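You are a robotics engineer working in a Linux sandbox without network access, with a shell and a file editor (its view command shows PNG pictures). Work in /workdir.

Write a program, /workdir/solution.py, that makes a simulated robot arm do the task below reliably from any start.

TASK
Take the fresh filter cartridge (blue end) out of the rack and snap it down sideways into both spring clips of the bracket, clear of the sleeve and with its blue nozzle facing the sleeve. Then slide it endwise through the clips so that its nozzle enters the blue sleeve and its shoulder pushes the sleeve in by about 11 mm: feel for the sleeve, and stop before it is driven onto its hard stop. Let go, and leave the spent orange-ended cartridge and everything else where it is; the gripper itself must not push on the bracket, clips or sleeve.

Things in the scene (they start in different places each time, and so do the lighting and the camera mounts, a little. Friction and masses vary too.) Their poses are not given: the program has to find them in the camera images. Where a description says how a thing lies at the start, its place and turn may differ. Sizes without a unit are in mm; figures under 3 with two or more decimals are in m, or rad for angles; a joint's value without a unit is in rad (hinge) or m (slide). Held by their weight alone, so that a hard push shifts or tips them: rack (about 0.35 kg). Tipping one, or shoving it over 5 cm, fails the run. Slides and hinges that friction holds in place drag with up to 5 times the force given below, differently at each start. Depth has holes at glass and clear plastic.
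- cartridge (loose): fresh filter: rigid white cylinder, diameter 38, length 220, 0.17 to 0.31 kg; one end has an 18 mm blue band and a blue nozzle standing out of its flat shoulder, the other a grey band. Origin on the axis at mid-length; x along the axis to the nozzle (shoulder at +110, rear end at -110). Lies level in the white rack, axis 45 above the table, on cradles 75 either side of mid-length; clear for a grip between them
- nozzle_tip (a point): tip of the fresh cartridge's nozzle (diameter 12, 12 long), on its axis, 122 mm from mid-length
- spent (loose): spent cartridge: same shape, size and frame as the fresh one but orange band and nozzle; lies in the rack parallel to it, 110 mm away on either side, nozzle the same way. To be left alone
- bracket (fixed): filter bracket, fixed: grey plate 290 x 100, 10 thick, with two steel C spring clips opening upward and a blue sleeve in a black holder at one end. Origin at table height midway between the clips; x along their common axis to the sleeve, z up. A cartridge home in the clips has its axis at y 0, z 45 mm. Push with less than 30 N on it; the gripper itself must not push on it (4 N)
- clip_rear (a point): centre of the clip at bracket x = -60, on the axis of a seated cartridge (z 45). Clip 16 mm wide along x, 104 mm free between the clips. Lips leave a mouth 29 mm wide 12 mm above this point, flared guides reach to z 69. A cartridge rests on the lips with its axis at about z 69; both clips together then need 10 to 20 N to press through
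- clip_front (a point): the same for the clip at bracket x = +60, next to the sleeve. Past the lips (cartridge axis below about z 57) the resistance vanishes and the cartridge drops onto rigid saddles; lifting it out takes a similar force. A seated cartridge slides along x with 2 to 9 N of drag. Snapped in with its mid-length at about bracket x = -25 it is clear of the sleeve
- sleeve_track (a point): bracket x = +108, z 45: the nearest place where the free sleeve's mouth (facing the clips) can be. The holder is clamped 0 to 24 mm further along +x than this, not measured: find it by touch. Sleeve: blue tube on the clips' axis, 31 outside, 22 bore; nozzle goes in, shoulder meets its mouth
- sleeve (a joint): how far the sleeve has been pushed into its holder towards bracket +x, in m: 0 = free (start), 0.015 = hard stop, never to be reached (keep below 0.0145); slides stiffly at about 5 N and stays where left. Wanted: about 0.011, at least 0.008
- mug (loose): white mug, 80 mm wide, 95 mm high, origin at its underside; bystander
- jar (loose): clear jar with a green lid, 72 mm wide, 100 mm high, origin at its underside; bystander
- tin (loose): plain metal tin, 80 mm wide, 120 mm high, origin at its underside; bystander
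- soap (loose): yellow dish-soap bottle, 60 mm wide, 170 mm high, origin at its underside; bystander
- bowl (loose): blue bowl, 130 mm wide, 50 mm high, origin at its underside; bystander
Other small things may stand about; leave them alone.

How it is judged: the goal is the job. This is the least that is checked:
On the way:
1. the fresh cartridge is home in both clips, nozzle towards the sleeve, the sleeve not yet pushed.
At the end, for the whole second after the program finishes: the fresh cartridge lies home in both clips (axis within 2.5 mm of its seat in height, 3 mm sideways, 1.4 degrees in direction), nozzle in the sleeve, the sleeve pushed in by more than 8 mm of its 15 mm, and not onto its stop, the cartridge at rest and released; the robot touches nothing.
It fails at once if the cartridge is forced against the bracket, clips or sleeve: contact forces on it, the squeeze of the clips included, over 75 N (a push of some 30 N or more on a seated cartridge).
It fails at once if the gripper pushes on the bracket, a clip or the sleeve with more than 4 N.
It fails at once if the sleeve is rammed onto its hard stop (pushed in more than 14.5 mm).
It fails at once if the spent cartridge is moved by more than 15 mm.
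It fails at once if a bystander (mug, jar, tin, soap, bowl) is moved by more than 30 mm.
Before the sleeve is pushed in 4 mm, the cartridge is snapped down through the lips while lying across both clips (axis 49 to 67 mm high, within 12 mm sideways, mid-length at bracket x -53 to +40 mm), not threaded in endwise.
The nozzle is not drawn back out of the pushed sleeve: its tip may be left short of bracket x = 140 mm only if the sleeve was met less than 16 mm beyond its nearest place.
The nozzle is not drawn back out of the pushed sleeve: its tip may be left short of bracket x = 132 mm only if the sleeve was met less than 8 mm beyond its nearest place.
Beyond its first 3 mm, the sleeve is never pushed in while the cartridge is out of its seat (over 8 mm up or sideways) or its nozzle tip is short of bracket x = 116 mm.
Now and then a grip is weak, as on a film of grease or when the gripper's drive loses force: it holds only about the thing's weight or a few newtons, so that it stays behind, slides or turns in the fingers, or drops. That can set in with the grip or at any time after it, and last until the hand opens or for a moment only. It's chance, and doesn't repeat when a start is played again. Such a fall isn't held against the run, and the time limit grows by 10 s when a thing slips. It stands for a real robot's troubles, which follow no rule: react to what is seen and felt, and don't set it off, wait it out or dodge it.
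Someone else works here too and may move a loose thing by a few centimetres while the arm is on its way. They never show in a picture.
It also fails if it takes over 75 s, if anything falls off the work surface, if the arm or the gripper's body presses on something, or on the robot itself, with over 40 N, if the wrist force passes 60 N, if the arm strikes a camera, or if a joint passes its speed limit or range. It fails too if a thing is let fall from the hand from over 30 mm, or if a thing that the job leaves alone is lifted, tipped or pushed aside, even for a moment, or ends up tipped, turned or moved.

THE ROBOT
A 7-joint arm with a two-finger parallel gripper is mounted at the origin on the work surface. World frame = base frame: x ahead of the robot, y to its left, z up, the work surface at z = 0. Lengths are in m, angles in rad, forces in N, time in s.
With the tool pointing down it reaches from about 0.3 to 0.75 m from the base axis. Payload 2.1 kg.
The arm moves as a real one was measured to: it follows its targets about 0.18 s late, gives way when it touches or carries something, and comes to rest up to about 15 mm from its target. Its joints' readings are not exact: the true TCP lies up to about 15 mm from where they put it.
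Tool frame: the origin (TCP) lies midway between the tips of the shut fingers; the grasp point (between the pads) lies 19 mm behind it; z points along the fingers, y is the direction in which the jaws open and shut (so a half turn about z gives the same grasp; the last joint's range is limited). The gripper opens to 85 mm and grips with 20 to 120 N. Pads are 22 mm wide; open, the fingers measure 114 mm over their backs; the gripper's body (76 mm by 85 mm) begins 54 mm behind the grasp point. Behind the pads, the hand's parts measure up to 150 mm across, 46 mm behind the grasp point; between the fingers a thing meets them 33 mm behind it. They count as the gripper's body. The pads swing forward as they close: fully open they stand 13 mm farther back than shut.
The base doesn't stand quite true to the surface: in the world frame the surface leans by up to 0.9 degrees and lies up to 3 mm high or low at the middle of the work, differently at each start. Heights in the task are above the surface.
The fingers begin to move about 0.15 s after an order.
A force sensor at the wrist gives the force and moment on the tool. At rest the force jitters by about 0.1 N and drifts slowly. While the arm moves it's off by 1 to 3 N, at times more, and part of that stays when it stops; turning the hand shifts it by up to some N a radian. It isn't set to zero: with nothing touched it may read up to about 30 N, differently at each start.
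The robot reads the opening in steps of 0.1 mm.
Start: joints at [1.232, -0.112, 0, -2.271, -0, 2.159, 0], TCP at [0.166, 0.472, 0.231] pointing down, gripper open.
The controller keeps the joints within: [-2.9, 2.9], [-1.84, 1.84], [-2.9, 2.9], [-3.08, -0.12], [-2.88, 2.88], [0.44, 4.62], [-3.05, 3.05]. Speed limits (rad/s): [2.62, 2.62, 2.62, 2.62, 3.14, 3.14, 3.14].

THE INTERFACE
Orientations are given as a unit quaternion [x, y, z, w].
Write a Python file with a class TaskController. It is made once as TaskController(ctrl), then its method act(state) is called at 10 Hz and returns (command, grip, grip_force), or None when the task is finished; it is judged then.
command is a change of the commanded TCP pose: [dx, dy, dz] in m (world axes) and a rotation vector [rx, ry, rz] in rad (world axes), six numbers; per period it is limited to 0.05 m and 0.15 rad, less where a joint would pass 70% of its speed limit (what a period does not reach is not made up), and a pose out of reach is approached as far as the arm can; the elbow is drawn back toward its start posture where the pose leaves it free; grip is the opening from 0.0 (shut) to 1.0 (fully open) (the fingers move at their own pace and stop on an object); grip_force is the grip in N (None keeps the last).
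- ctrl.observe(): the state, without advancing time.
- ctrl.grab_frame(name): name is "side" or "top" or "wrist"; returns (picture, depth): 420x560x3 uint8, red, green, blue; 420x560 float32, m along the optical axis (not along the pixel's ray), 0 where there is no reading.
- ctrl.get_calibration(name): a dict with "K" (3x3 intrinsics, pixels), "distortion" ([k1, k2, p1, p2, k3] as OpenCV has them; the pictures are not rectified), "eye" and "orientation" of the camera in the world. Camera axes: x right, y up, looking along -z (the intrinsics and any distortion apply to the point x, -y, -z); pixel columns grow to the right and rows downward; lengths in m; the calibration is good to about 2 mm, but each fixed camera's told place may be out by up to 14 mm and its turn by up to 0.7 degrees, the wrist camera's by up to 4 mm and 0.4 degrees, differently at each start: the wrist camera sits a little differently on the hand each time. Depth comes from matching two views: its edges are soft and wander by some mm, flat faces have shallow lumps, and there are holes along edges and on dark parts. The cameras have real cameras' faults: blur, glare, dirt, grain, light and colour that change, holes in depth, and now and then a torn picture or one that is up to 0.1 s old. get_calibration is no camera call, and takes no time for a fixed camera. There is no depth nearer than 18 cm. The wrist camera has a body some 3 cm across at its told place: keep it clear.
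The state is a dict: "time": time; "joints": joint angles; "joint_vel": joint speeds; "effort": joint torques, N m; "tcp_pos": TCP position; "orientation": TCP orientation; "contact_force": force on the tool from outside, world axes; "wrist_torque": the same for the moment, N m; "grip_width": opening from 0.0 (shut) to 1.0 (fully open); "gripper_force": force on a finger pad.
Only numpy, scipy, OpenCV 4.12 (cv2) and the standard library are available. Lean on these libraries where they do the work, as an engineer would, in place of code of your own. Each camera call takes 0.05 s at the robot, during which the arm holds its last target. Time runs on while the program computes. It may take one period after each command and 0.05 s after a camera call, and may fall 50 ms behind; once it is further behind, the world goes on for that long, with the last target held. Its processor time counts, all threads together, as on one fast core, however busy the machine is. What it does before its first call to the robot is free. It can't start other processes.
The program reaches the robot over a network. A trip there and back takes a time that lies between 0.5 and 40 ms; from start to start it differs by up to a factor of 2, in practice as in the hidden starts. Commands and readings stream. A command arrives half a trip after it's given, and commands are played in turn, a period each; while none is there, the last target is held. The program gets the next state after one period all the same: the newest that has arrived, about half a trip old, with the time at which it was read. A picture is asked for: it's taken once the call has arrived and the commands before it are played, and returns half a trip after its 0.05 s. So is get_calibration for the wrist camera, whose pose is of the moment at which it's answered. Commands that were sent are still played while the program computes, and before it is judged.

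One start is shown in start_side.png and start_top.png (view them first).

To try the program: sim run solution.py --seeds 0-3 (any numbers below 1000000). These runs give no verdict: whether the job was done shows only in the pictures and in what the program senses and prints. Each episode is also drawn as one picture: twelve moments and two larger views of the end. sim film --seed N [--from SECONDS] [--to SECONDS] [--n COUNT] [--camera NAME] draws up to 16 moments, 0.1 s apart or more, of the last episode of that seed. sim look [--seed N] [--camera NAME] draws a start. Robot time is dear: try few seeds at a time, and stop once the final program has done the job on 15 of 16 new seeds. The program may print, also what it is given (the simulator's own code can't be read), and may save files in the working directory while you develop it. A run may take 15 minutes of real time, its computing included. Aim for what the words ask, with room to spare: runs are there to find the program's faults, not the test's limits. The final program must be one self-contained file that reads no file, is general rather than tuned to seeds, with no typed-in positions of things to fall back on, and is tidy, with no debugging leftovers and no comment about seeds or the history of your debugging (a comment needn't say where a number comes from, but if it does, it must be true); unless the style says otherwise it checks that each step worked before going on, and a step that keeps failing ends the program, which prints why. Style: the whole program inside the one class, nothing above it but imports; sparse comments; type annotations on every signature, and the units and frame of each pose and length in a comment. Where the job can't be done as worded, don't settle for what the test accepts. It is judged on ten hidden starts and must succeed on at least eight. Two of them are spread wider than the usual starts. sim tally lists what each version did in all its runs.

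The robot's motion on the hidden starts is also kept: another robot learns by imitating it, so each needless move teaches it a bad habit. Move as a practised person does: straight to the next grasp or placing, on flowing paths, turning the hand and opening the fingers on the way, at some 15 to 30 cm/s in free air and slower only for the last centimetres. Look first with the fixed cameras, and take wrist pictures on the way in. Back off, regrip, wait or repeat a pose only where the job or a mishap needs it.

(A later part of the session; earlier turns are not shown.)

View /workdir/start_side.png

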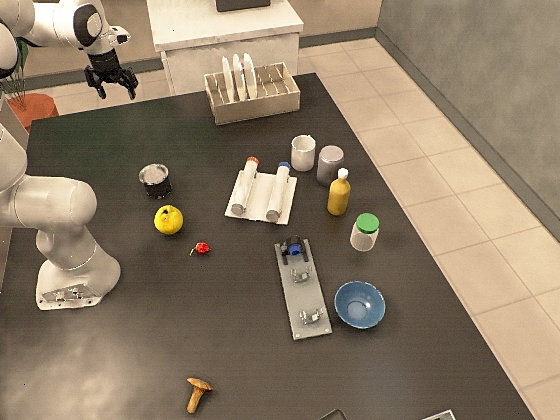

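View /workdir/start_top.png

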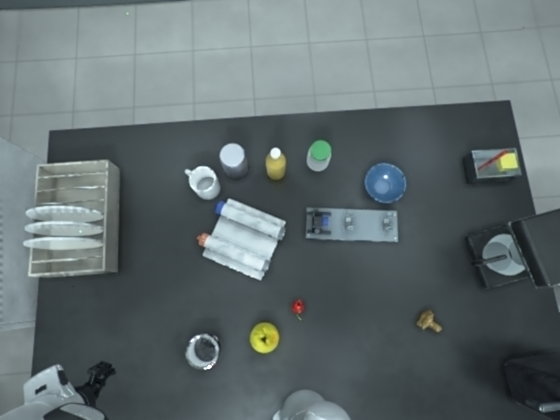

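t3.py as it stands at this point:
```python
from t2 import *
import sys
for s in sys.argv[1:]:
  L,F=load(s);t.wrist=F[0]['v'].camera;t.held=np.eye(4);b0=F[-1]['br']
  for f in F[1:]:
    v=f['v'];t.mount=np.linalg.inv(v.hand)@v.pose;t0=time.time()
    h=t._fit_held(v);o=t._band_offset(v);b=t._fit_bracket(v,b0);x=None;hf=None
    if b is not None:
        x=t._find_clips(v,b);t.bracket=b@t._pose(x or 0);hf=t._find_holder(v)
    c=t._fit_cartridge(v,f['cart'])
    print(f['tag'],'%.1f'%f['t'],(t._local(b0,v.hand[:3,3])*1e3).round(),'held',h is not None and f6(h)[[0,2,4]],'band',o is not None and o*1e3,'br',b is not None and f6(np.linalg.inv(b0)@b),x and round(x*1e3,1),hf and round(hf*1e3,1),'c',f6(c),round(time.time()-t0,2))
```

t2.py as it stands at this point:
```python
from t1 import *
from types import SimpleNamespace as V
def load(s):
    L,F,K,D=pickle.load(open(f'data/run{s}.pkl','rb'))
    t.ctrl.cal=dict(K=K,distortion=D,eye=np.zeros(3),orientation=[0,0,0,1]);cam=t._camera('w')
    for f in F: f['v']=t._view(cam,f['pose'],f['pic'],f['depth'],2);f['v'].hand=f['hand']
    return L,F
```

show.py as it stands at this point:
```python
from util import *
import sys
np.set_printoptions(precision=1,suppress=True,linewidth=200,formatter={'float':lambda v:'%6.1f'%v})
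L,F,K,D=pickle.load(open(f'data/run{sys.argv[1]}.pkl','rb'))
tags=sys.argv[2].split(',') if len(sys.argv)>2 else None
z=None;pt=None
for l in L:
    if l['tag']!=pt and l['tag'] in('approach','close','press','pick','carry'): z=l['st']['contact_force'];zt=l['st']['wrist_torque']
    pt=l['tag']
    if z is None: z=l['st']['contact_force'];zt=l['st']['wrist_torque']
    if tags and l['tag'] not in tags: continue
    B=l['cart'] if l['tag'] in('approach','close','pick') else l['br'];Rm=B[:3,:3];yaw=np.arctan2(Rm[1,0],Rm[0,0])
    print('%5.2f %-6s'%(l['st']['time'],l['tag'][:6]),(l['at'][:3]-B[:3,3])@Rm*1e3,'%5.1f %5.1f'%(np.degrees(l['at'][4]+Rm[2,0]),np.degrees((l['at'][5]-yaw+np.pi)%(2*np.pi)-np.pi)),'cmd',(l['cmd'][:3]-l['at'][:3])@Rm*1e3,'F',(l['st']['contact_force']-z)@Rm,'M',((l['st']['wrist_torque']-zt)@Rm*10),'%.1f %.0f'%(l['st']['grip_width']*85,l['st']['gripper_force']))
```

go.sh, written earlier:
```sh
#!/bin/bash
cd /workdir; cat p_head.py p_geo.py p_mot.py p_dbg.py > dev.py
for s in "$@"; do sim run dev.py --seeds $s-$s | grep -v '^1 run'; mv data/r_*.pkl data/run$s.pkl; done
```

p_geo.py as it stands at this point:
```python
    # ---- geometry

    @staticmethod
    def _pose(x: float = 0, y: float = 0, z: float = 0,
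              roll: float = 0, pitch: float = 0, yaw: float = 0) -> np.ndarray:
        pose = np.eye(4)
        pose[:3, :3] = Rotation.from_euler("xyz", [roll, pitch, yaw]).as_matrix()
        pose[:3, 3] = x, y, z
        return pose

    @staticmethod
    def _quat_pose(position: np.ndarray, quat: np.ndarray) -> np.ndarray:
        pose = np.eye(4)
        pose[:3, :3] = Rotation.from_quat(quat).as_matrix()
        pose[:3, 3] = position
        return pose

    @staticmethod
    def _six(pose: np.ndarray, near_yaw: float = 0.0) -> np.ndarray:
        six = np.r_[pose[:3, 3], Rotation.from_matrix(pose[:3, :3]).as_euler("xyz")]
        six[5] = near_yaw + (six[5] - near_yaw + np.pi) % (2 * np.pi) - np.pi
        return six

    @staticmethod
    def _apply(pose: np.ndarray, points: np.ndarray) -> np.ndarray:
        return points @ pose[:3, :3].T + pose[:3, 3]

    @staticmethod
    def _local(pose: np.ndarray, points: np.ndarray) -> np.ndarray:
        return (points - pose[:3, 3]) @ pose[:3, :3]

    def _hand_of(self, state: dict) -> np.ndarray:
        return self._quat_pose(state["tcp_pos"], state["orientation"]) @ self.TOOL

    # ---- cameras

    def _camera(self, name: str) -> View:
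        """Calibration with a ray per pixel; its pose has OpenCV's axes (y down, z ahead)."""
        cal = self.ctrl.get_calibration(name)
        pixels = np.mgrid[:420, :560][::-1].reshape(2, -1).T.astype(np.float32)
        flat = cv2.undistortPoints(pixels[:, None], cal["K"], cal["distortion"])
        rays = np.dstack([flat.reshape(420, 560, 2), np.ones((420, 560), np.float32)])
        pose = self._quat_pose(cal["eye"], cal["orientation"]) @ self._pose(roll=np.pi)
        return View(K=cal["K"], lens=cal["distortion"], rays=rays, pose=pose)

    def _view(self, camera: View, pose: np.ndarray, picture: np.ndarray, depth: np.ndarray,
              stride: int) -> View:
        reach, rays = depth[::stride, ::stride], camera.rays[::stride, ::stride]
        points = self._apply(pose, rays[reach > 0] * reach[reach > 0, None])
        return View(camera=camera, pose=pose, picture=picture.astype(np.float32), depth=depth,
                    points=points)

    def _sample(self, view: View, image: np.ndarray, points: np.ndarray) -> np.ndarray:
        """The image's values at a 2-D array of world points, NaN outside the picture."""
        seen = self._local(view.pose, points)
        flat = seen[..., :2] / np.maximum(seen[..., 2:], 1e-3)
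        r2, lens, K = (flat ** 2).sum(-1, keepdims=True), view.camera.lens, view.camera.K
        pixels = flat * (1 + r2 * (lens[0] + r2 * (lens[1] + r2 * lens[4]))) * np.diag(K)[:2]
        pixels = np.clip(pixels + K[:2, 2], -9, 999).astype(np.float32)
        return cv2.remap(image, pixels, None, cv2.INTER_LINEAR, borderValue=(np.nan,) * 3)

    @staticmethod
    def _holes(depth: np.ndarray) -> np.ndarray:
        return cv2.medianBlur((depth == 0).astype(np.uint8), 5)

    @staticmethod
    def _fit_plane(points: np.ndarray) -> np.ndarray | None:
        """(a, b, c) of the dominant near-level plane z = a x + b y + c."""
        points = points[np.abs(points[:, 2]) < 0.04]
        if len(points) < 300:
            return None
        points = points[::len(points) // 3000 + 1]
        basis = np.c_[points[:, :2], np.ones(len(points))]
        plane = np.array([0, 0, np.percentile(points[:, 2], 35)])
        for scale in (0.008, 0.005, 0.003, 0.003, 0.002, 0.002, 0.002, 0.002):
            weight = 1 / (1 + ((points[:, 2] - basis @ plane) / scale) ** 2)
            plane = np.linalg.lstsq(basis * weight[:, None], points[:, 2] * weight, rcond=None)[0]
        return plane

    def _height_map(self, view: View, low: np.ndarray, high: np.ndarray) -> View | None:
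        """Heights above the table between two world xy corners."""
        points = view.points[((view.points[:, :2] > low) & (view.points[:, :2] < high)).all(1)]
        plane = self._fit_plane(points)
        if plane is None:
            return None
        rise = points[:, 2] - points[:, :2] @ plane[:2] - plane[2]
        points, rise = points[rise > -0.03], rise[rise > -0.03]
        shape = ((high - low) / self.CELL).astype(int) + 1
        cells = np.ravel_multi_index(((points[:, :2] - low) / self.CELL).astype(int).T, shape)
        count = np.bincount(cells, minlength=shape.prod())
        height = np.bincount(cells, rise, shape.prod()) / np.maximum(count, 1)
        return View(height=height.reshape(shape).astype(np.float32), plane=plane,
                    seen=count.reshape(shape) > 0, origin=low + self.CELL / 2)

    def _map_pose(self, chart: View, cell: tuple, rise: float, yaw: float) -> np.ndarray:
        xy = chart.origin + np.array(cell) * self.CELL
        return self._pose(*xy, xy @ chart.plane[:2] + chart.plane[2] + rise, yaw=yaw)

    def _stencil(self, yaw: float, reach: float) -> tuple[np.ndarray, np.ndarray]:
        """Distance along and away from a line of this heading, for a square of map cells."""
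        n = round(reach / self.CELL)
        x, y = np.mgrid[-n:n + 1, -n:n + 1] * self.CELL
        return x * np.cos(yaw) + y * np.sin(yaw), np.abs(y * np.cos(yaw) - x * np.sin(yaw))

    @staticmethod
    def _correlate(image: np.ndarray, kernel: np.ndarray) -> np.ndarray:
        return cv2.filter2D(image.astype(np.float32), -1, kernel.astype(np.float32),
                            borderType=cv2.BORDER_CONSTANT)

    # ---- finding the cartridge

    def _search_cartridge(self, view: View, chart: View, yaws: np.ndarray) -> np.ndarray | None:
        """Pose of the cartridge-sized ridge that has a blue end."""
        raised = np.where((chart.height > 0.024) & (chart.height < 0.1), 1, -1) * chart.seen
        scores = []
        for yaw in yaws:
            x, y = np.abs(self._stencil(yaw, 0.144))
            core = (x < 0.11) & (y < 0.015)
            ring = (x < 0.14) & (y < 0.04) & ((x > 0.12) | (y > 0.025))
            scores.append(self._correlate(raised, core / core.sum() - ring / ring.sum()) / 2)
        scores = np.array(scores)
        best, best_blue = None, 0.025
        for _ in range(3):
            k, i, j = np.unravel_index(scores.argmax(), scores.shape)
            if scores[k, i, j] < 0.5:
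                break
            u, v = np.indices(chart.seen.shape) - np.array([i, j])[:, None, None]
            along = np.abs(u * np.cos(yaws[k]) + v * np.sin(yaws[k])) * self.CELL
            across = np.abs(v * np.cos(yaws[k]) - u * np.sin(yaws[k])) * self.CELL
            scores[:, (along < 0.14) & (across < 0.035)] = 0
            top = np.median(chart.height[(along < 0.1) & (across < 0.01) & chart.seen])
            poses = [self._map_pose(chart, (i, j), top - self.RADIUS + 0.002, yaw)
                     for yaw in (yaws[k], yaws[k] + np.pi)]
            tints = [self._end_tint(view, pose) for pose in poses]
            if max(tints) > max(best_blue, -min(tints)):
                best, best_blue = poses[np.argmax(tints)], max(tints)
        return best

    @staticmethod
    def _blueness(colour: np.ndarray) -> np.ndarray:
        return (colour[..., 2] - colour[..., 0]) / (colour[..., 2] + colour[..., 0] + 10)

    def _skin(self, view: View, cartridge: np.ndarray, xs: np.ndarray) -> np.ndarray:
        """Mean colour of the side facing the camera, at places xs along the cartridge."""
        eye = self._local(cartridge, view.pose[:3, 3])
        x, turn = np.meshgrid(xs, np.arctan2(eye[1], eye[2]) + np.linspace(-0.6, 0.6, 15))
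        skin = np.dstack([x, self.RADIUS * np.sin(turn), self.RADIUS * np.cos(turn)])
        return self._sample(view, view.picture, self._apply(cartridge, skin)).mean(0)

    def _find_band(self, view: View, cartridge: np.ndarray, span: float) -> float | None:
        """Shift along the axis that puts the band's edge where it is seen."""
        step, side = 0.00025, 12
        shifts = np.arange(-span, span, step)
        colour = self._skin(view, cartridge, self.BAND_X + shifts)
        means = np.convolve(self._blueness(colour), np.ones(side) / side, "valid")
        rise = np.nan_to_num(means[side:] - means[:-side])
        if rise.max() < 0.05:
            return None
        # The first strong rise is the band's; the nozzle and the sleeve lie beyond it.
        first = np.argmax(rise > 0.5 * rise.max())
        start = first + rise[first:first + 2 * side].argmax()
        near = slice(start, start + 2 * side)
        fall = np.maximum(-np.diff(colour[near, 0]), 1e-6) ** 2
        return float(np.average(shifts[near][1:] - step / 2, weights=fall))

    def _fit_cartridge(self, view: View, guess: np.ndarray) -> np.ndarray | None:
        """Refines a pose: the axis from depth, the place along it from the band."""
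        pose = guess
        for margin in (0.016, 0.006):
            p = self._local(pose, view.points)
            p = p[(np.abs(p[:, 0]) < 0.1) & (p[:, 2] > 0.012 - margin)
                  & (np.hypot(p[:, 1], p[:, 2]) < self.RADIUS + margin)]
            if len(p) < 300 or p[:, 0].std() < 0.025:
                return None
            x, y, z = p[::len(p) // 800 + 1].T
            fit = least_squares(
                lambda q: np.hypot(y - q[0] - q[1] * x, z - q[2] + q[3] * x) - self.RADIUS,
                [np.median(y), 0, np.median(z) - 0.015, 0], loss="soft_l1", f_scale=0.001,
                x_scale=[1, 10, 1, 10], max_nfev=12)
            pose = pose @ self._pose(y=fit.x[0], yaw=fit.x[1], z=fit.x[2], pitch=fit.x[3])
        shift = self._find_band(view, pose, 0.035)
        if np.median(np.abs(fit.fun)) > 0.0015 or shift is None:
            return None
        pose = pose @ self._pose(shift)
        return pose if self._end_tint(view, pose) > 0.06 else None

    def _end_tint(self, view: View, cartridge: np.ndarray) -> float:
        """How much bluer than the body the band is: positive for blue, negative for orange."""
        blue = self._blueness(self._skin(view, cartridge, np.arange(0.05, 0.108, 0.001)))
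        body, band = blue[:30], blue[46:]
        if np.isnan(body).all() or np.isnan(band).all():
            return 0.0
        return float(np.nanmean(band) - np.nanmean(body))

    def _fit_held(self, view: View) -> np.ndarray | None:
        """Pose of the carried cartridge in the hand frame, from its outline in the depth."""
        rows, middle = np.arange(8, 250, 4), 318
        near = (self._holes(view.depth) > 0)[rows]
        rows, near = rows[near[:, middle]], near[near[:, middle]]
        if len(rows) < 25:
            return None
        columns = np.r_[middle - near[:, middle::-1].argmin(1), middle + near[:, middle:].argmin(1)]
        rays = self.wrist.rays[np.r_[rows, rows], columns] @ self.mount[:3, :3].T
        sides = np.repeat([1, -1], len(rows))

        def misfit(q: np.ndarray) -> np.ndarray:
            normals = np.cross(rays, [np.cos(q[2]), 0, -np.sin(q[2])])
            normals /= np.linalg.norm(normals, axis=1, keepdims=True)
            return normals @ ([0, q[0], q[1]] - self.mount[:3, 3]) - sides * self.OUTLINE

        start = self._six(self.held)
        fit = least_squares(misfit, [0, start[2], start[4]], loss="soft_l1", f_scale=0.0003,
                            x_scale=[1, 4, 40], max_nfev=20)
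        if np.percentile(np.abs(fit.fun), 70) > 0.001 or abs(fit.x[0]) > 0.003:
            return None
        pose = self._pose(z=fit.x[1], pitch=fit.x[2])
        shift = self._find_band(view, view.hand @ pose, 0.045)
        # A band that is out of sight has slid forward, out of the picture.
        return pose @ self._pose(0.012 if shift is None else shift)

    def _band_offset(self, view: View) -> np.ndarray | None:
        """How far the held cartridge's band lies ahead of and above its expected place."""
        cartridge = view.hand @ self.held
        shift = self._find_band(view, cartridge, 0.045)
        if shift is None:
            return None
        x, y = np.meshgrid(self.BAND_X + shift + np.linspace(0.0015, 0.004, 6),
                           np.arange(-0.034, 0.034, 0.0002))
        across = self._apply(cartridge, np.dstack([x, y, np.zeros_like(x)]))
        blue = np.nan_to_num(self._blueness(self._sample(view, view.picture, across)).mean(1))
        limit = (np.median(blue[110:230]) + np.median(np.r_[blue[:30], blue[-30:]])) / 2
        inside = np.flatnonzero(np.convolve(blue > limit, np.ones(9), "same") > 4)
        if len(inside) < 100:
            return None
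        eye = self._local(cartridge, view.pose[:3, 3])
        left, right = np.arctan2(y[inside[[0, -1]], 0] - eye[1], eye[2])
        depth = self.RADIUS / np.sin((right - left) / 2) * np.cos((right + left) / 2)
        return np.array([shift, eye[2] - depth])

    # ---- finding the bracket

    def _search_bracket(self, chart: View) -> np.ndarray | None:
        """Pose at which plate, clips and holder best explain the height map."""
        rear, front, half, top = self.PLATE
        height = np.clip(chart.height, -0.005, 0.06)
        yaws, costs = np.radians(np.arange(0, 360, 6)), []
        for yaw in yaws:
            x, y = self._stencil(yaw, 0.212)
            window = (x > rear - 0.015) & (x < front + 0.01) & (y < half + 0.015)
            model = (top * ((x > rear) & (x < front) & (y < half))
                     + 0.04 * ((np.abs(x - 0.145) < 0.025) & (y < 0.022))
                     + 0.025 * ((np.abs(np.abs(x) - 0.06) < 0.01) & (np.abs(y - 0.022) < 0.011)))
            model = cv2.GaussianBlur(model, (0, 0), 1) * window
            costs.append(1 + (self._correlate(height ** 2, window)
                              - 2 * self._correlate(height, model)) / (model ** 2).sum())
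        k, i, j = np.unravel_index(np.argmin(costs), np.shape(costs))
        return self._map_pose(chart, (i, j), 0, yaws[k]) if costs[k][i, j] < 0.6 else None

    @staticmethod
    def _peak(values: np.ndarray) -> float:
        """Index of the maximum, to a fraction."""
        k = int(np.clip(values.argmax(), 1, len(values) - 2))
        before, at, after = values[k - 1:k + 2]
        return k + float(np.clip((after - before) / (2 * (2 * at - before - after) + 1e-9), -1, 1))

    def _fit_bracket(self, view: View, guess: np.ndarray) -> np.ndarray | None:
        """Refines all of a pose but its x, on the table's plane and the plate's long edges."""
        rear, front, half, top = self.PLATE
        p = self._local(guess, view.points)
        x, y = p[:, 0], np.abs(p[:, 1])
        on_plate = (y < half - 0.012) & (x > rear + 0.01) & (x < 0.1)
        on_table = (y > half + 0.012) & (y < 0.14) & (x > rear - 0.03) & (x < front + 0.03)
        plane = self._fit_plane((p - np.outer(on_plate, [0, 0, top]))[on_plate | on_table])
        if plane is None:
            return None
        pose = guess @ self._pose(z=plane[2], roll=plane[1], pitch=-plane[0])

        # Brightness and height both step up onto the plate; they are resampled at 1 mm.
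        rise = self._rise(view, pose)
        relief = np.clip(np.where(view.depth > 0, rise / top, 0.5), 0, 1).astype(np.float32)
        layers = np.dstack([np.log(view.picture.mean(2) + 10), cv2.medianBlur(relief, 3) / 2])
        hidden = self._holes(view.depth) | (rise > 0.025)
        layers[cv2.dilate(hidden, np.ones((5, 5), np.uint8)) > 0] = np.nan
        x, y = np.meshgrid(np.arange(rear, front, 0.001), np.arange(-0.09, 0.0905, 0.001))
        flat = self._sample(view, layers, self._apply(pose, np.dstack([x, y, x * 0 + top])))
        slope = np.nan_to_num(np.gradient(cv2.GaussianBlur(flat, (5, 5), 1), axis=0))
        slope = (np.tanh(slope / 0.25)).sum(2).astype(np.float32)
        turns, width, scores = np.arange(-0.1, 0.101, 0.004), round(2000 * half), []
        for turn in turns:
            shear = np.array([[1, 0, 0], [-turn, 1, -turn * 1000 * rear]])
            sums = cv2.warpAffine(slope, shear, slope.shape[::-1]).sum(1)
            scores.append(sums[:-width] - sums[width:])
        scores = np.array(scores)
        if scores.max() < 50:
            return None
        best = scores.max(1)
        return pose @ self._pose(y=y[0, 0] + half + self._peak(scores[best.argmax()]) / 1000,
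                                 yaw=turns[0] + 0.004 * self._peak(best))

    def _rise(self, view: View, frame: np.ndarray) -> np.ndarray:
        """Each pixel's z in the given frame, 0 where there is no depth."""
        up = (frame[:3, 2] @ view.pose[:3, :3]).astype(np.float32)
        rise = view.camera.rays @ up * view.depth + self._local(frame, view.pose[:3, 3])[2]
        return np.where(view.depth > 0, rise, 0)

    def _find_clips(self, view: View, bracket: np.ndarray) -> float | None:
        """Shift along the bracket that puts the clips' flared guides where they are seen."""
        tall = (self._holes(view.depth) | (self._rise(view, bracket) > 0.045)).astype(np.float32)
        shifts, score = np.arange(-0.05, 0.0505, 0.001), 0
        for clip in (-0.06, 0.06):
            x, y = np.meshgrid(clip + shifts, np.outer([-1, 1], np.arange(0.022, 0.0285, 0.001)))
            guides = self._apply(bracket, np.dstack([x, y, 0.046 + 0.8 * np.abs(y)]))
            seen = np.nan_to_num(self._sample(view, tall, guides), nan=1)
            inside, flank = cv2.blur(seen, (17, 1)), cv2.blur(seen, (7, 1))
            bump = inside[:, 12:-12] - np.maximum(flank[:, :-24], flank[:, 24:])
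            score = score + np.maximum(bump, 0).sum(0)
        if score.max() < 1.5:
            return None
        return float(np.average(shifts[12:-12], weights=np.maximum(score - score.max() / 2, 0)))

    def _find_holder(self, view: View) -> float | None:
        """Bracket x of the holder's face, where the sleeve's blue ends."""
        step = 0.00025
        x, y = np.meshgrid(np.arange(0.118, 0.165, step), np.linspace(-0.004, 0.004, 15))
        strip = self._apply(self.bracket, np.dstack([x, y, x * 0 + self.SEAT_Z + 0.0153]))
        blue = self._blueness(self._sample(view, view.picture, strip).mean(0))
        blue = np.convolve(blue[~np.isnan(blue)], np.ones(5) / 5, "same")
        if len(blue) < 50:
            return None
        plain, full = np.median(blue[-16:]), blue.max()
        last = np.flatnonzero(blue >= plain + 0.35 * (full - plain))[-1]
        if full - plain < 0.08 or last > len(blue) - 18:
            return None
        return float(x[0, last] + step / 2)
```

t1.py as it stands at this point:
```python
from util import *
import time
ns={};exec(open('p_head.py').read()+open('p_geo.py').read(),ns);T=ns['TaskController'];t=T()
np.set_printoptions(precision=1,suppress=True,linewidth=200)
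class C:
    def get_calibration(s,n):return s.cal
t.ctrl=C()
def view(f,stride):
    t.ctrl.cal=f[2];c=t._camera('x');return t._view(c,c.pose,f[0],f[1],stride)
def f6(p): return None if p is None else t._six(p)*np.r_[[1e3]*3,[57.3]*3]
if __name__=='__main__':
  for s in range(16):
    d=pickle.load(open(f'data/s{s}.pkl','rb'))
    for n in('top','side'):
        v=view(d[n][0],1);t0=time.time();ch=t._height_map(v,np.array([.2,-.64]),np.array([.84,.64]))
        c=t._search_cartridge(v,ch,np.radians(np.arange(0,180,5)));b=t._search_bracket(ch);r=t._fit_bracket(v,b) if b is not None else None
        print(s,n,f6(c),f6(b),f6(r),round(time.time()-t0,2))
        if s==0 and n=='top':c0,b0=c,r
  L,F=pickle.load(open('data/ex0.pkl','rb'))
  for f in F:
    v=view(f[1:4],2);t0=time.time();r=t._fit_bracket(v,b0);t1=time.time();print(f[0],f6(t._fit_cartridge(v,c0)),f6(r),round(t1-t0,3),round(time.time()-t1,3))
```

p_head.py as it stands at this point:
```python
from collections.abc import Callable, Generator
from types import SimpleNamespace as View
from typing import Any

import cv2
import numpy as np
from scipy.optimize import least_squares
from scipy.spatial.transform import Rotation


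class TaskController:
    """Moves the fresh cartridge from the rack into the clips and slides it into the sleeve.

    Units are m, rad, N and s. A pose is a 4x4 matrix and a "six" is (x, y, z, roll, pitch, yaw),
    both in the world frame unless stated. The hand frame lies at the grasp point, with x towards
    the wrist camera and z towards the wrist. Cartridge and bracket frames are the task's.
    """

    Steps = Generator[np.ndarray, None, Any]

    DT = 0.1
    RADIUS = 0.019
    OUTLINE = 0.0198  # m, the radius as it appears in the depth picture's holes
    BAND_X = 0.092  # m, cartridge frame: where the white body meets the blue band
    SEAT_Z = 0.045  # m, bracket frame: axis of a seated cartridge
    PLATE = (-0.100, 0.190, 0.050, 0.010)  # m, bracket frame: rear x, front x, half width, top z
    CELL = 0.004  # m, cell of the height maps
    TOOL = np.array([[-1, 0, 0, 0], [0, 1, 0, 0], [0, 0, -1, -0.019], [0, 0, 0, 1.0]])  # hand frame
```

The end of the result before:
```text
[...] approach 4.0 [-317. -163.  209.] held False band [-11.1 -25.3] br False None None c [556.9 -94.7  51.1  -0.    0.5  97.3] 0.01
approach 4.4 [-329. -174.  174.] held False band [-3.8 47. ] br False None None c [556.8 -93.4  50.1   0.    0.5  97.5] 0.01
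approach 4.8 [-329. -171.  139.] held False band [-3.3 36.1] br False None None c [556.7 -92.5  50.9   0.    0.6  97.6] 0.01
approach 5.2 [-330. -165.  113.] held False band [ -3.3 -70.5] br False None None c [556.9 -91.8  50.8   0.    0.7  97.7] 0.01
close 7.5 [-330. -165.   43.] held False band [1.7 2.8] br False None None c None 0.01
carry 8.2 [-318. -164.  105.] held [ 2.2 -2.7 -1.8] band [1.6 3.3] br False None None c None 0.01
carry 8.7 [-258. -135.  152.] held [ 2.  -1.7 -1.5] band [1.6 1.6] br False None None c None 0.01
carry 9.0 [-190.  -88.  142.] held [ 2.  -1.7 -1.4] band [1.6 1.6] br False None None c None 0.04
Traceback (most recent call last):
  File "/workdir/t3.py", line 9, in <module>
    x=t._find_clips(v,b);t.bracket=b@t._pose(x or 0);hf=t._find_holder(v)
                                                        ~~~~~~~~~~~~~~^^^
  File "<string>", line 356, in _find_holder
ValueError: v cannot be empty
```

```bash
cd /workdir; python3 - <<'E'
s=open('p_geo.py').read()
s=s.replace('''        blue = np.convolve(blue[~np.isnan(blue)], np.ones(5) / 5, "same")
        if len(blue) < 50:
            return None
''','''        if np.isnan(blue[:50]).any():
            return None
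        blue = np.convolve(blue[~np.isnan(blue)], np.ones(5) / 5, "same")
''')
open('p_geo.py','w').write(s)
E
export OMP_NUM_THREADS=1;  python3 t3.py 0 | tail -n +6; python3 -c "
from t2 import *
L,F=load(0);b=F[-1]['br']
for g in pickle.load(open('data/ex0.pkl','rb'))[1][:3]:
  v=view(g[1:4],2);c=t._fit_bracket(v,b);x=t._find_clips(v,c);t.bracket=c@t._pose(x);print(x,t._find_holder(v))
f=F[9];print(f6(np.linalg.inv(f['hand'])@f['pose']))"
```

```text
close 7.5 [-330. -165.   43.] held False band [1.7 2.8] br False None None c None 0.01
carry 8.2 [-318. -164.  105.] held [ 2.2 -2.7 -1.8] band [1.6 3.3] br False None None c None 0.01
carry 8.7 [-258. -135.  152.] held [ 2.  -1.7 -1.5] band [1.6 1.6] br False None None c None 0.01
carry 9.0 [-190.  -88.  142.] held [ 2.  -1.7 -1.4] band [1.6 1.6] br False None None c None 0.03
carry 9.4 [-126.  -52.  144.] held [ 2.2 -2.2 -2. ] band [1.6 1. ] br [-0.   1.7 -0.9 -0.   0.3  0. ] -7.2 None c None 0.04
carry 9.8 [-65. -12. 147.] held [ 2.1 -1.9 -1.6] band [1.6 0.4] br [ 0.  -0.3  0.3 -0.   0.1  0. ] -4.1 None c None 0.03
carry 10.2 [-27.   1. 143.] held [ 2.  -1.7 -1.5] band [1.6 1. ] br [-0.  -1.  -0.9  0.1  0.1 -0. ] -6.3 None c None 0.03
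carry 10.6 [-23.  -3. 109.] held [ 2.3 -2.5 -2.5] band [1.6 1. ] br [ 0.  -1.  -1.5 -0.   0.1 -0. ] -6.2 None c None 0.04
carry 11.0 [-21.  -4.  75.] held False band [1.7 1. ] br [ 0.  -0.3  0.6 -0.   0.1 -0. ] None None c None 0.04
carry 11.4 [-19.  -4.  75.] held False band [1.7 1.6] br [ 0.  -0.6  1.  -0.1  0.  -0. ] None None c None 0.04
carry 11.9 [-17.  -8. 105.] held [ 2.  -1.7 -1.4] band [1.6 1. ] br [ 0.  -0.6  1.1 -0.   0.1  0. ] -6.3 None c None 0.04
carry 12.3 [-24.  -2. 122.] held [ 1.9 -1.1 -1.1] band [1.6 0.4] br [-0.  -0.  -0.   0.   0.1 -0. ] -6.6 None c None 0.03
carry 12.7 [-30.   3. 112.] held [ 1.7 -0.3 -0.7] band [1.6 1. ] br [-0.  -0.7  0.8 -0.  -0.   0. ] -6.0 None c None 0.03
carry 13.1 [-28.   2. 112.] held [ 1.9 -1.2 -1. ] band [1.6 1. ] br [ 0.  -0.5  0.6 -0.   0.  -0.1] -6.2 None c None 0.03
carry 13.4 [-27.   1. 113.] held [ 2.  -1.5 -1.7] band [1.6 1. ] br [ 0.  -0.5  0.6 -0.   0.  -0. ] -5.8 None c None 0.03
carry 13.9 [-25.   0. 110.] held [ 2.1 -2.1 -1.8] band [1.6 1. ] br [-0.  -0.4 -0.2  0.   0.1 -0. ] -6.1 None c None 0.03
carry 14.3 [-24.   0.  80.] held False band [1.7 1. ] br [-0.  0. -0. -0.  0. -0.] -6.4 None c None 0.03
ease 17.3 [-16.   0.  45.] held False band [ 1.8 -0.2] br False None None c None 0.03
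stop 25.4 [20. -1. 45.] held False band [0.9 8.3] br False None None c None 0.03
up 28.2 [ 37.   1. 179.] held False band False br [ 0.  -2.2  1.1 -0.1  0.1 -0.2] -5.1 137.6 c None 0.03
-0.0052072235372815105 0.137375
-0.0034050788124826955 0.135375
-0.005027066429772638 None
[ 81.3  17.1 123.5 161.9   0.1 -90. ]
```

```bash
cd /workdir; python3 - <<'E'
s=open('p_geo.py').read()
s=s.replace('''        columns = np.r_[middle - near[:, middle::-1].argmin(1), middle + near[:, middle:].argmin(1)]
''','''        columns = np.r_[middle - near[:, middle::-1].argmin(1) + 1,
                        middle + near[:, middle:].argmin(1) - 1]
''').replace('self.OUTLINE','self.RADIUS')
open('p_geo.py','w').write(s)
E
cat > p_head.py <<'E'
from collections.abc import Generator
from types import SimpleNamespace as Record
from typing import Any

import cv2
import numpy as np
from scipy.optimize import least_squares
from scipy.spatial.transform import Rotation


class TaskController:
    """Moves the fresh cartridge from the rack into the clips and slides it into the sleeve.

    Units are m, rad, N and s. A pose is a 4x4 matrix and a "six" is (x, y, z, roll, pitch, yaw),
    both in the world frame unless stated. The hand frame lies at the grasp point, with x towards
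    the wrist camera and z towards the wrist. Cartridge and bracket frames are the task's.
    """

    Steps = Generator[np.ndarray, None, None]

    DT = 0.1  # s
    GRIP_FORCE = 100.0  # N
    OPEN = 0.8  # share of the full opening
    CELL = 0.004  # m, world xy: cell of the height maps
    TOOL = np.array([[-1, 0, 0, 0], [0, 1, 0, 0], [0, 0, -1, -0.019], [0, 0, 0, 1]])  # hand frame

    # m, cartridge frame
    RADIUS = 0.019
    SHOULDER_X = 0.110
    BAND_X = 0.092  # where the white body meets the blue band
    GRASP_X = 0.002  # keeps the band's edge in the wrist picture

    # m, bracket frame
    PLATE = (-0.100, 0.190, 0.050, 0.010)  # rear x, front x, half width, top z
    SEAT_Z = 0.045
    SNAP_X = -0.026  # mid-length while snapping in
    HAND_X = 0.037  # the grasp point stays within this of x = 0, clear of the clips
    SLEEVE_X = (0.108, 0.132)  # range of the free sleeve's mouth
    SLEEVE_OUT = 0.018  # how far the free sleeve stands out of its holder
    PUSH = 0.011

    class Mishap(Exception):
        """A step failed; the hand lets go, looks again and retries."""

    class Stuck(Exception):
        """The job cannot go on."""

E
cat > p_mot.py <<'E'
    def __init__(self, ctrl: Any) -> None:
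        self.ctrl = ctrl
        self.opening = 1.0
        self.at = np.zeros(6)  # six of the hand as read
        self.held = np.eye(4)  # pose of the cartridge, hand frame
        self.holder_x: float | None = None  # m, bracket frame: the holder's face, once seen
        self.steps = self._job()

    def act(self, state: dict) -> tuple[np.ndarray, float, float] | None:
        self._sense(state)
        command = next(self.steps, None)
        return None if command is None else (command, self.opening, self.GRIP_FORCE)

    # ---- the job

    def _job(self) -> Steps:
        try:
            self._survey()
            for _ in range(6):
                pushed = False
                try:
                    yield from self._reach()
                    yield from self._grasp()
                    if not self._on_clips(self.SEAT_Z + 0.004):
                        yield from self._carry()
                        yield from self._snap()
                    yield from self._slide()
                    pushed = True
                except self.Mishap as mishap:
                    print(f"{self.now:.1f} s: {mishap}")
                yield from self._let_go()
                if self._inspect(pushed):
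                    return
            raise self.Stuck("six attempts failed")
        except self.Stuck as reason:
            print(f"Giving up at {self.now:.1f} s: {reason}")

    def _survey(self) -> None:
        """Finds cartridge and bracket with the fixed cameras and readies the wrist camera."""
        self.wrist = self._camera("wrist")
        self.mount = np.linalg.inv(self.hand) @ self.wrist.pose  # camera pose, hand frame
        self._align_wrist_camera()
        self.cartridge = self.bracket = None
        for name in ("top", "side", "top", "side"):
            view, chart = self._overview(name)
            if chart is None:
                continue
            if self.cartridge is None:
                self.cartridge = self._search_cartridge(view, chart)
            if self.bracket is None and (guess := self._search_bracket(chart)) is not None:
                self.bracket = self._fit_bracket(view, guess)
            if self.cartridge is not None and self.bracket is not None:
                break
        else:
            raise self.Stuck("the fixed cameras do not show both cartridge and bracket")
        tall = np.argwhere((chart.height > 0.08) & (chart.height < 0.2))
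        self.obstacles = np.c_[chart.origin + tall * self.CELL, chart.height[tuple(tall.T)]]
        self._sense(self.ctrl.observe())
        self.at = self._goal(self.hand)
        self.sent = [(-np.inf, self.at.copy())]
        self._rebase()

    def _reach(self) -> Steps:
        """Brings the open hand round the cartridge, following it in wrist pictures."""
        self.opening, heights, confirmed, misses, zero = self.OPEN, [], False, 0, self.force
        while True:
            goal = self._grasp_goal()
            miss, above = self._miss(goal), self.at[2] - goal[2]
            if above > 0.06:
                zero = self.force
                if miss < (0.03 if misses else 0.09) and self._look_due():
                    view = self._look()
                    found = self._fit_cartridge(view, self.cartridge)
                    if found is not None:
                        if np.linalg.norm(found[:3, 3] - self.cartridge[:3, 3]) > 0.02:
                            heights = []
                        self.cartridge = self._steady(found, heights)
                    elif miss < 0.05:
                        misses += 1
                        self._find_again(view, misses)
                    goal = self._grasp_goal()
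                    miss = self._miss(goal)
                    confirmed = found is not None and miss < 0.025 and len(heights) > 1
            elif np.linalg.norm(self.force - zero) > 8:
                self._rebase()
                raise self.Mishap("the fingers met something on the way down")
            if above < 0.008 and miss < 0.0035:
                return
            if confirmed:
                height = goal[2] + (0.07 if miss > 0.012 and above > 0.05 else 0)
            else:
                height = goal[2] + min(0.18, 0.085 + 0.8 * miss + 0.04 * max(misses - 1, 0))
            yield self._steer(goal, height, pace=float(above > 0.04 or confirmed))

    def _find_again(self, view: Record, misses: int) -> None:
        """Searches for a cartridge that is not where it was expected."""
        if misses > 9:
            raise self.Stuck("the fresh cartridge is not to be found")
        chart = self._height_map(view, self.at[:2] - 0.3, self.at[:2] + 0.3)
        found = None if chart is None else self._search_cartridge(view, chart)
        if found is None and misses > 2:
            view, chart = self._overview("side" if misses % 2 else "top")
            found = None if chart is None else self._search_cartridge(view, chart)
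        if found is not None:
            self.cartridge = found
        self._sense(self.ctrl.observe())

    def _grasp_goal(self) -> np.ndarray:
        """Six of the hand for the grasp, leaning back against the way it yields when pushing."""
        along = self.GRASP_X
        if self._on_clips():
            middle = self._in_bracket(self.cartridge)[0]
            along = np.clip(middle + along, 0.005 - self.HAND_X, self.HAND_X - 0.003) - middle
        goal = self._goal(self.cartridge @ self._pose(along, pitch=-0.04))
        table = self.bracket[2, 3] - self._local(self.bracket, goal[:3] * [1, 1, 0])[2]
        goal[2] = max(goal[2], table - self.bracket[2, 3] + 0.025)
        return goal

    def _grasp(self) -> Steps:
        goal, self.opening = self._grasp_goal(), 0.0
        for _ in range(10):
            yield self._steer(goal, goal[2])
            if self.state["gripper_force"] > 50:
                break
        if not self._holding():
            raise self.Mishap("the fingers did not close on the cartridge")
        x, _, z, _, pitch, _ = self._six(np.linalg.inv(self.hand) @ self.cartridge)
        self.held = self._pose(x, 0, z, pitch=pitch)
        offset = self._band_offset(self._look())
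        if offset is None or abs(offset[0]) > 0.005:
            raise self.Mishap("the cartridge is not gripped where intended")
        self.held = self.held @ self._pose(offset[0])
        if self._on_clips():
            # The cartridge has not moved, so the offset is the arm's and holds for the bracket too.
            self.bracket = self.bracket @ self._pose(offset[0])
        self.slipped = False

    def _carry(self) -> Steps:
        """Lifts the cartridge and brings it down just above the clips, watching it in the hand."""
        if self._on_clips() and abs(self._in_bracket(self.cartridge)[0] - self.SNAP_X) < 0.008:
            return
        start, cruise = self.at.copy(), self._cruise_height()
        heights, located, misses = [], False, 0
        while True:
            if not self._holding():
                if np.linalg.norm(self.at[:2] - start[:2]) > 0.02:
                    self.cartridge = self._pose(*self.at[:2], 0.025, yaw=self.at[5])
                raise self.Mishap("the cartridge slipped out of the fingers")
            goal = self._seat_goal(self.SNAP_X)
            miss, above = self._miss(goal), self.at[2] - goal[2]
            lifted = self.at[2] > start[2] + 0.03
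            if miss < 0.07 and above > 0.05 and self._look_due():
                view = self._look()
                self._watch_grip(view)
                found = self._fit_bracket(view, self.bracket)
                shift = None if found is None else self._find_clips(view, found)
                if found is not None:
                    self.bracket = self._steady(found @ self._pose(shift or 0), heights)
                goal = self._seat_goal(self.SNAP_X)
                miss = self._miss(goal)
                located = shift is not None and miss < 0.02 and len(heights) > 1
                misses += not located
                if misses > 20:
                    raise self.Stuck("the wrist camera does not find the clips")
            if located and miss < 0.007:
                if above < 0.045:
                    return
                height = goal[2] + 0.028
            elif located and miss < 0.015:
                height = min(self.ref[2], goal[2] + 0.055)
            else:
                height = min(goal[2] + 0.06 + 1.2 * max(miss - 0.01, 0),
                             goal[2] + cruise - self.SEAT_Z)
            risen = (self.ref[2] - start[2] - 0.025) / max(height - start[2] - 0.035, 0.01)
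            yield self._steer(goal, height, 1.0 if located else np.clip(risen, 0, 1))

    def _cruise_height(self) -> float:
        """Height of the cartridge's axis above the table that clears whatever is on the way."""
        height = 0.135
        for six in np.linspace(self.at, self._seat_goal(self.SNAP_X), 12):
            near = np.abs(self._local(self._pose(*six[:3], yaw=six[5]), self.obstacles))
            near = (near[:, 0] < 0.15) & (near[:, 1] < 0.06)
            if near.sum() > 8:
                height = max(height, np.percentile(self.obstacles[near, 2], 90) + 0.05)
        return height

    def _watch_grip(self, view: Record) -> None:
        """Notes a cartridge that has slid or turned in the fingers, and how it lies now."""
        seen = self._fit_held(view)
        if seen is not None:
            x, _, z, _, pitch, _ = np.abs(self._six(seen) - self._six(self.held))
            if x > 0.004 or z > 0.006 or pitch > 0.08:
                self.held, self.slipped = seen, True

    def _snap(self) -> Steps:
        """Presses the cartridge through the lips and eases off so that it lands softly."""
        goal, zero = self._seat_goal(self.SNAP_X), self.force
        regrip = self.slipped or self.state["gripper_force"] < 0.5 * self.GRIP_FORCE
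        eased, before, trouble = 0, self.at[2], "the cartridge does not go through the lips"
        self.cartridge = self.bracket @ self._pose(self.SNAP_X, 0, self.SEAT_Z + 0.012)
        for _ in range(70):
            force = (self.force - zero) @ self.bracket[:3, :3]
            above, speed = self.at[2] - goal[2], (self.at[2] - before) / self.DT
            before = self.at[2]
            if regrip and (force[2] > 4 or above < 0.022):
                trouble = "the grip slipped; the cartridge is laid on the clips for a new one"
                break
            if force[2] > (10 if above > 0.032 else 28) and above > 0.005 or not self._holding():
                break
            if above < -0.003 or speed > -0.005 and above < (0.005 if force[2] > 4 else 0.002):
                trouble = None
                break
            eased -= 1
            if above + 0.26 * speed < 0.0125 and speed < -0.008 and self.ref[2] < goal[2] - 0.003:
                self.ref[2], eased = goal[2] + 0.001, 2
            elif eased <= 0:
                self.ref[2] -= 0.0045 if above > 0.0215 and not regrip else 0.0025
            self.ref[3:] += np.clip(goal[3:] - self.ref[3:], -0.015, 0.015)
            yield self._comply(force * [0, 1, 0], along=True)
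        self._rebase()
        yield self._send(0)
        if trouble:
            yield from self._pause(2)
            raise self.Mishap(trouble)
        offset = self._band_offset(self._look())
        if offset is None:
            raise self.Mishap("the cartridge slid in the fingers while pressed")
        band = self.hand @ self.held @ self._pose(self.BAND_X + offset[0], 0, offset[1])
        if abs(offset[0]) > 0.004 or abs(self._in_bracket(band)[2] - self.SEAT_Z) > 0.006:
            raise self.Mishap("the cartridge is not home in the clips")
        self.held = self.held @ self._pose(offset[0])
        self.zero = zero

    def _slide(self) -> Steps:
        """Slides the seated cartridge until the sleeve is felt, and by PUSH from there."""
        axis, trouble = self.bracket[:3, 0], "the cartridge does not slide"
        zero = self.zero
        first = self._shoulder_x()
        seen = np.inf if self.holder_x is None else self.holder_x - self.SLEEVE_OUT + self.PUSH
        touch, trace = np.inf, []  # trace: (shoulder x in the bracket frame, resisting force)
        for _ in range(140):
            x, force = self._shoulder_x(), (self.force - zero) @ self.bracket[:3, :3]
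            leap = x - trace[-1][0] if trace else 0
            trace.append((x, -force[0]))
            if np.isinf(touch):
                touch = self._find_touch(np.array(trace))
            left = min(touch + self.PUSH, seen) - x
            room = self.HAND_X - self._in_bracket(self.hand)[0]
            if left < 0.0006:
                trouble = None
                break
            if room < 0.001 or np.isinf(left) and x > self.SLEEVE_X[1] + 0.005:
                trouble = "the hand has run out of room before the sleeve is in"
                break
            if leap > 0.007 or -force[0] > 37 or self.state["gripper_force"] < 0.5 * self.GRIP_FORCE:
                trouble = "the grip gave way or the cartridge jammed while sliding"
                break
            ahead = (self.sent[-1][1] - self._expected())[:3] @ axis
            fastest = 0.0045 if x - first < 0.0005 and np.isinf(seen) and len(trace) < 5 else 0.002
            self.ref[:3] += axis * np.clip(0.7 * (min(left, room) - ahead), 0.0004, fastest)
            yield self._comply(force * [0, 1, 1])
        self._rebase()
        yield self._send(0)
        offset = self._band_offset(self._look())
        shift = first - x if offset is None else offset[0]
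        self.cartridge = self.bracket @ self._pose(x + shift - self.SHOULDER_X, 0, self.SEAT_Z)
        yield from self._pause(1)
        if abs(shift) > 0.002:
            raise self.Mishap("the fingers slid along the cartridge")
        if trouble:
            raise self.Mishap(trouble)

    def _find_touch(self, trace: np.ndarray) -> float:
        """Bracket x at which the shoulder met the sleeve; infinite until that has been felt."""
        x, force = trace.T
        # The clips' drag is what was felt over the last few millimetres of free sliding.
        free = (x > x[0] + 0.001) & (x > x[-1] - 0.012) & (x < x[-1] - 0.0015)
        if free.sum() < 2 or len(x) < 4 or x[-1] < self.SLEEVE_X[0] - 0.004:
            return np.inf
        extra = force[-3:] - np.median(force[free])
        stalled = x[-1] - x[-3] < 0.0015
        if stalled and extra[-1] > 2.5 and extra[-2] > 1.2 or extra.min() > 3.5:
            return float(x[-2 if stalled else -3])
        return np.inf

    def _let_go(self) -> Steps:
        """Opens the hand and rises to where the wrist camera sees cartridge and sleeve."""
        self.opening = self.OPEN
        for _ in range(8):
            if self.state["grip_width"] > 0.55:
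                break
            yield self._send(0)
        start = self.ref.copy()
        goal = start.copy()
        goal[2], goal[3:5] = max(start[2], self.bracket[2, 3] + 0.15), 0
        if self._on_clips():
            view = self._apply(self.bracket, np.array([0.045, 0, 0]))
        for _ in range(25):
            if self._on_clips() and self.at[2] > self.bracket[2, 3] + 0.075:
                goal[:2] = view[:2]
            if self.at[2] > goal[2] - 0.006 and self._miss(goal) < 0.012:
                break
            yield self._steer(goal, goal[2], 0.5)

    def _inspect(self, pushed: bool) -> bool:
        """Whether the released cartridge lies home in the clips with the sleeve pushed in."""
        if not self._on_clips():
            return False
        depths = []
        for _ in range(3):
            view = self._look()
            bracket = self._fit_bracket(view, self.bracket)
            cartridge = self._fit_cartridge(view, self.cartridge)
            if bracket is None or cartridge is None:
                continue
            self.bracket = bracket @ self._pose(self._find_clips(view, bracket) or 0)
            self.cartridge = cartridge
            if not self._on_clips(self.SEAT_Z + 0.004):
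                return False
            face = self._find_holder(view)
            if face is not None:
                self.holder_x = face
                shoulder = self._in_bracket(cartridge)[0] + self.SHOULDER_X
                depths.append(self.SLEEVE_OUT - face + shoulder)
                if depths[-1] > 0.009:
                    print(f"Done: the sleeve is seen pushed in by {1000 * depths[-1]:.1f} mm")
                    return True
        if pushed and not depths:
            print("Done by touch: the wrist camera could not confirm the sleeve's depth")
            return True
        if depths:
            print(f"{self.now:.1f} s: {1000 * (self.PUSH - depths[-1]):.1f} mm are left to slide")
        return False

    # ---- where things are

    def _in_bracket(self, pose: np.ndarray) -> np.ndarray:
        return self._six(np.linalg.inv(self.bracket) @ pose)

    def _on_clips(self, highest: float = 0.08) -> bool:
        x, y, z, _, _, yaw = self._in_bracket(self.cartridge)
        return abs(x) < 0.06 and abs(y) < 0.012 and abs(yaw) < 0.1 and 0.035 < z < highest

    def _shoulder_x(self) -> float:
        return self._in_bracket(self.hand @ self.held)[0] + self.SHOULDER_X

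    def _seat_goal(self, x: float) -> np.ndarray:
        """Six of the hand that seats the held cartridge with its mid-length at bracket x."""
        return self._goal(self.bracket @ self._pose(x, 0, self.SEAT_Z) @ np.linalg.inv(self.held))

    def _holding(self) -> bool:
        return 0.36 < self.state["grip_width"] < 0.5

    @staticmethod
    def _steady(pose: np.ndarray, heights: list[float]) -> np.ndarray:
        """Takes the median of recent heights: a late picture on the way down reads too low."""
        heights.append(pose[2, 3])
        recent = sorted(heights[-3:])
        pose[2, 3] = recent[len(recent) // 2]
        return pose

    # ---- moving

    def _sense(self, state: dict) -> None:
        self.state, self.now, self.force = state, state["time"], state["contact_force"]
        self.hand = self._hand_of(state)
        self.at = self._six(self.hand, self.at[5])

    def _goal(self, hand: np.ndarray) -> np.ndarray:
        """The six of a hand pose, with the yaw on the turn that the last joint can reach."""
        return self._six(hand, np.arctan2(hand[1, 3], hand[0, 3]) + np.pi - 0.35)

    def _miss(self, goal: np.ndarray) -> float:
        """Level distance from a goal, plus what the yaw error amounts to 0.1 m from the hand."""
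        gap = goal - self.at
        return float(np.linalg.norm(gap[:2]) + 0.1 * abs(gap[5]))

    def _rebase(self) -> None:
        """Takes the present pose as the target, which also unloads the arm's spring."""
        self.ref, self.sag = self.at.copy(), np.zeros(6)
        self.pace = self.climb = 0.0

    def _pause(self, periods: int) -> Steps:
        for _ in range(periods):
            yield self._send(0)

    def _steer(self, goal: np.ndarray, height: float, pace: float = 1.0) -> np.ndarray:
        """One period of a smooth move: level travel and turn end together, height runs apart."""
        gap = goal - self.ref
        gap[2] = 0
        left = max(np.linalg.norm(gap[:2]) / 0.26, np.linalg.norm(gap[3:]) / 1.35, 1e-6)  # s
        self.pace = min(pace, self.pace + 0.25, np.sqrt(left / 0.35), left / 0.14)
        self.ref += gap * self.pace * self.DT / left
        rise = height - self.ref[2]
        wanted = np.sign(rise) * min(0.2, np.sqrt(0.55 * abs(rise)), abs(rise) / 0.14)
        self.climb = np.clip(wanted, min(self.climb, 0) - 0.07, max(self.climb, 0) + 0.07)
        self.ref[2] += self.climb * self.DT
        # The arm's offset from its target can be told from its lag only while it moves slowly.
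        lead = self.sent[-1][1] - self._expected()
        level, turn = np.linalg.norm(lead[:2]) / 0.012, np.linalg.norm(lead[3:]) / 0.08
        return self._send(0.4 / (1 + np.array([level, level, lead[2] / 0.008, *[turn] * 3]) ** 2))

    def _comply(self, force: np.ndarray, along: bool = False) -> np.ndarray:
        """Yields to a force (bracket frame), optionally holding the hand's place along x."""
        self.ref[:3] += self.bracket[:3, :3] @ np.clip(0.0003 * force, -0.002, 0.002)
        if along:
            axis = self.bracket[:3, 0] * [1, 1, 0]
            self.sag[:3] += axis * 0.4 * ((self.at - self._expected() - self.sag)[:3] @ axis)
        return self._send(0)

    def _expected(self) -> np.ndarray:
        """Six at which an arm with nothing but lag would be now."""
        times, targets = zip(*self.sent)
        played = np.searchsorted(times, self.now - np.linspace(0.13, 0.35, 12), "right") - 1
        return np.mean([targets[max(k, 0)] for k in played], 0)

    def _send(self, learn: np.ndarray | float) -> np.ndarray:
        """The command that takes the hand to its reference, allowing for the arm's offset."""
        self.sag += learn * (self.at - self._expected() - self.sag)
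        last = self.sent[-1][1]
        step = self.ref - self.sag - last
        step /= max(1, np.linalg.norm(step[:3]) / 0.046, np.linalg.norm(step[3:]) / 0.148)
        self.sent = self.sent[-8:] + [(self.now, last + step)]
        old, new = (self._pose(*six) @ self.TOOL for six in (last, last + step))
        turn = Rotation.from_matrix(new[:3, :3] @ old[:3, :3].T).as_rotvec()
        return np.r_[new[:3, 3] - old[:3, 3], turn]

    # ---- taking pictures

    def _look_due(self) -> bool:
        return self.now > self.looked + 0.25

    def _look(self) -> Record:
        """A wrist picture, placed where the hand was when it was taken."""
        before = self.ctrl.observe()
        picture, depth = self.ctrl.grab_frame("wrist")
        self._sense(self.ctrl.observe())
        self.looked = self.now
        share = 0.045 / max(self.now - before["time"], 0.045)
        earlier = self._six(self._hand_of(before), self.at[5])
        hand = self._pose(*self.at + share * (earlier - self.at))
        view = self._view(self.wrist, hand @ self.mount, picture, depth, 2)
        view.hand = hand
        return view

    def _overview(self, name: str) -> tuple[Record, Record | None]:
        """A fixed camera's picture and its height map of the arm's reach."""
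        camera = self._camera(name)
        view = self._view(camera, camera.pose, *self.ctrl.grab_frame(name), 1)
        return view, self._height_map(view, np.array([0.2, -0.64]), np.array([0.84, 0.64]))

    def _align_wrist_camera(self) -> None:
        """Corrects the camera's place on the hand by where the open fingertips appear."""
        holes = self._holes(self._look().depth)
        left = int(np.median(318 - holes[292:325, 318::-1].argmax(1)))
        right = int(np.median(318 + holes[292:325, 318:].argmax(1)))
        if 198 < right - left < 222:
            tips = holes[320:240:-1, np.r_[left - 16:left - 6, right + 12:right + 22]]
            pixel = np.array([(left + right) / 2, np.median(320 - tips.argmin(0))])
            # With a true mount the tips' midpoint is at this pixel, 0.146 m from the camera.
            shift = ([319.4, 272.0] - pixel) * 0.146 / self.wrist.K[0, 0]
            self.mount = self.mount @ self._pose(*np.clip(shift, -0.005, 0.005))

E
python3 - <<'E'
import re
s=open('/workdir/p_geo.py').read()
s=re.sub(r'\bView\b','Record',s)
s=s.replace("chart: Record, yaws: np.ndarray)","chart: Record)").replace("        scores = []\n        for yaw in yaws:","        yaws, scores = np.radians(np.arange(0, 180, 6)), []\n        for yaw in yaws:")
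open('/workdir/p_geo.py','w').write(s)
s=open('/workdir/p_mot.py').read()
s=s.replace('''        table = self.bracket[2, 3] - self._local(self.bracket, goal[:3] * [1, 1, 0])[2]
        goal[2] = max(goal[2], table - self.bracket[2, 3] + 0.025)
''','''        goal[2] += max(0.025 - self._local(self.bracket, goal[:3])[2], 0)
''').replace("        self.slipped = False\n","        self.slipped, self.zero = False, self.force\n").replace("            lifted = self.at[2] > start[2] + 0.03\n","")
open('/workdir/p_mot.py','w').write(s)
s=open('/workdir/p_dbg.py').read()
s+='''
def _wrap(n,tag):
    f=getattr(_Base,n)
    def g(s,*a,**k):
        s.tag=tag; return f(s,*a,**k)
    setattr(TaskController,n,g)
for n,tag in dict(_reach='approach',_grasp='close',_carry='carry',_snap='press',_slide='slide',_let_go='up',_inspect='insp').items(): _wrap(n,tag)
'''
open('/workdir/p_dbg.py','w').write(s)
E
sed -i 's/cat p_head.py p_geo.py p_mot.py p_dbg.py > dev.py/cat p_head.py p_mot.py p_geo.py | sed -e :a -e "\/^\\n*$\/{\\$d;N;ba" -e "}" > solution.py; cat solution.py p_dbg.py > dev.py/' go.sh; cat go.sh
sed -i 's/,np.radians(np.arange(0,180,5)))/)/' t1.py
python3 t3.py 0 | grep carry | cut -c1-70;  ./go.sh 1; python3 show.py 1 | cut -c1-118 | awk 'NR>14'
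```

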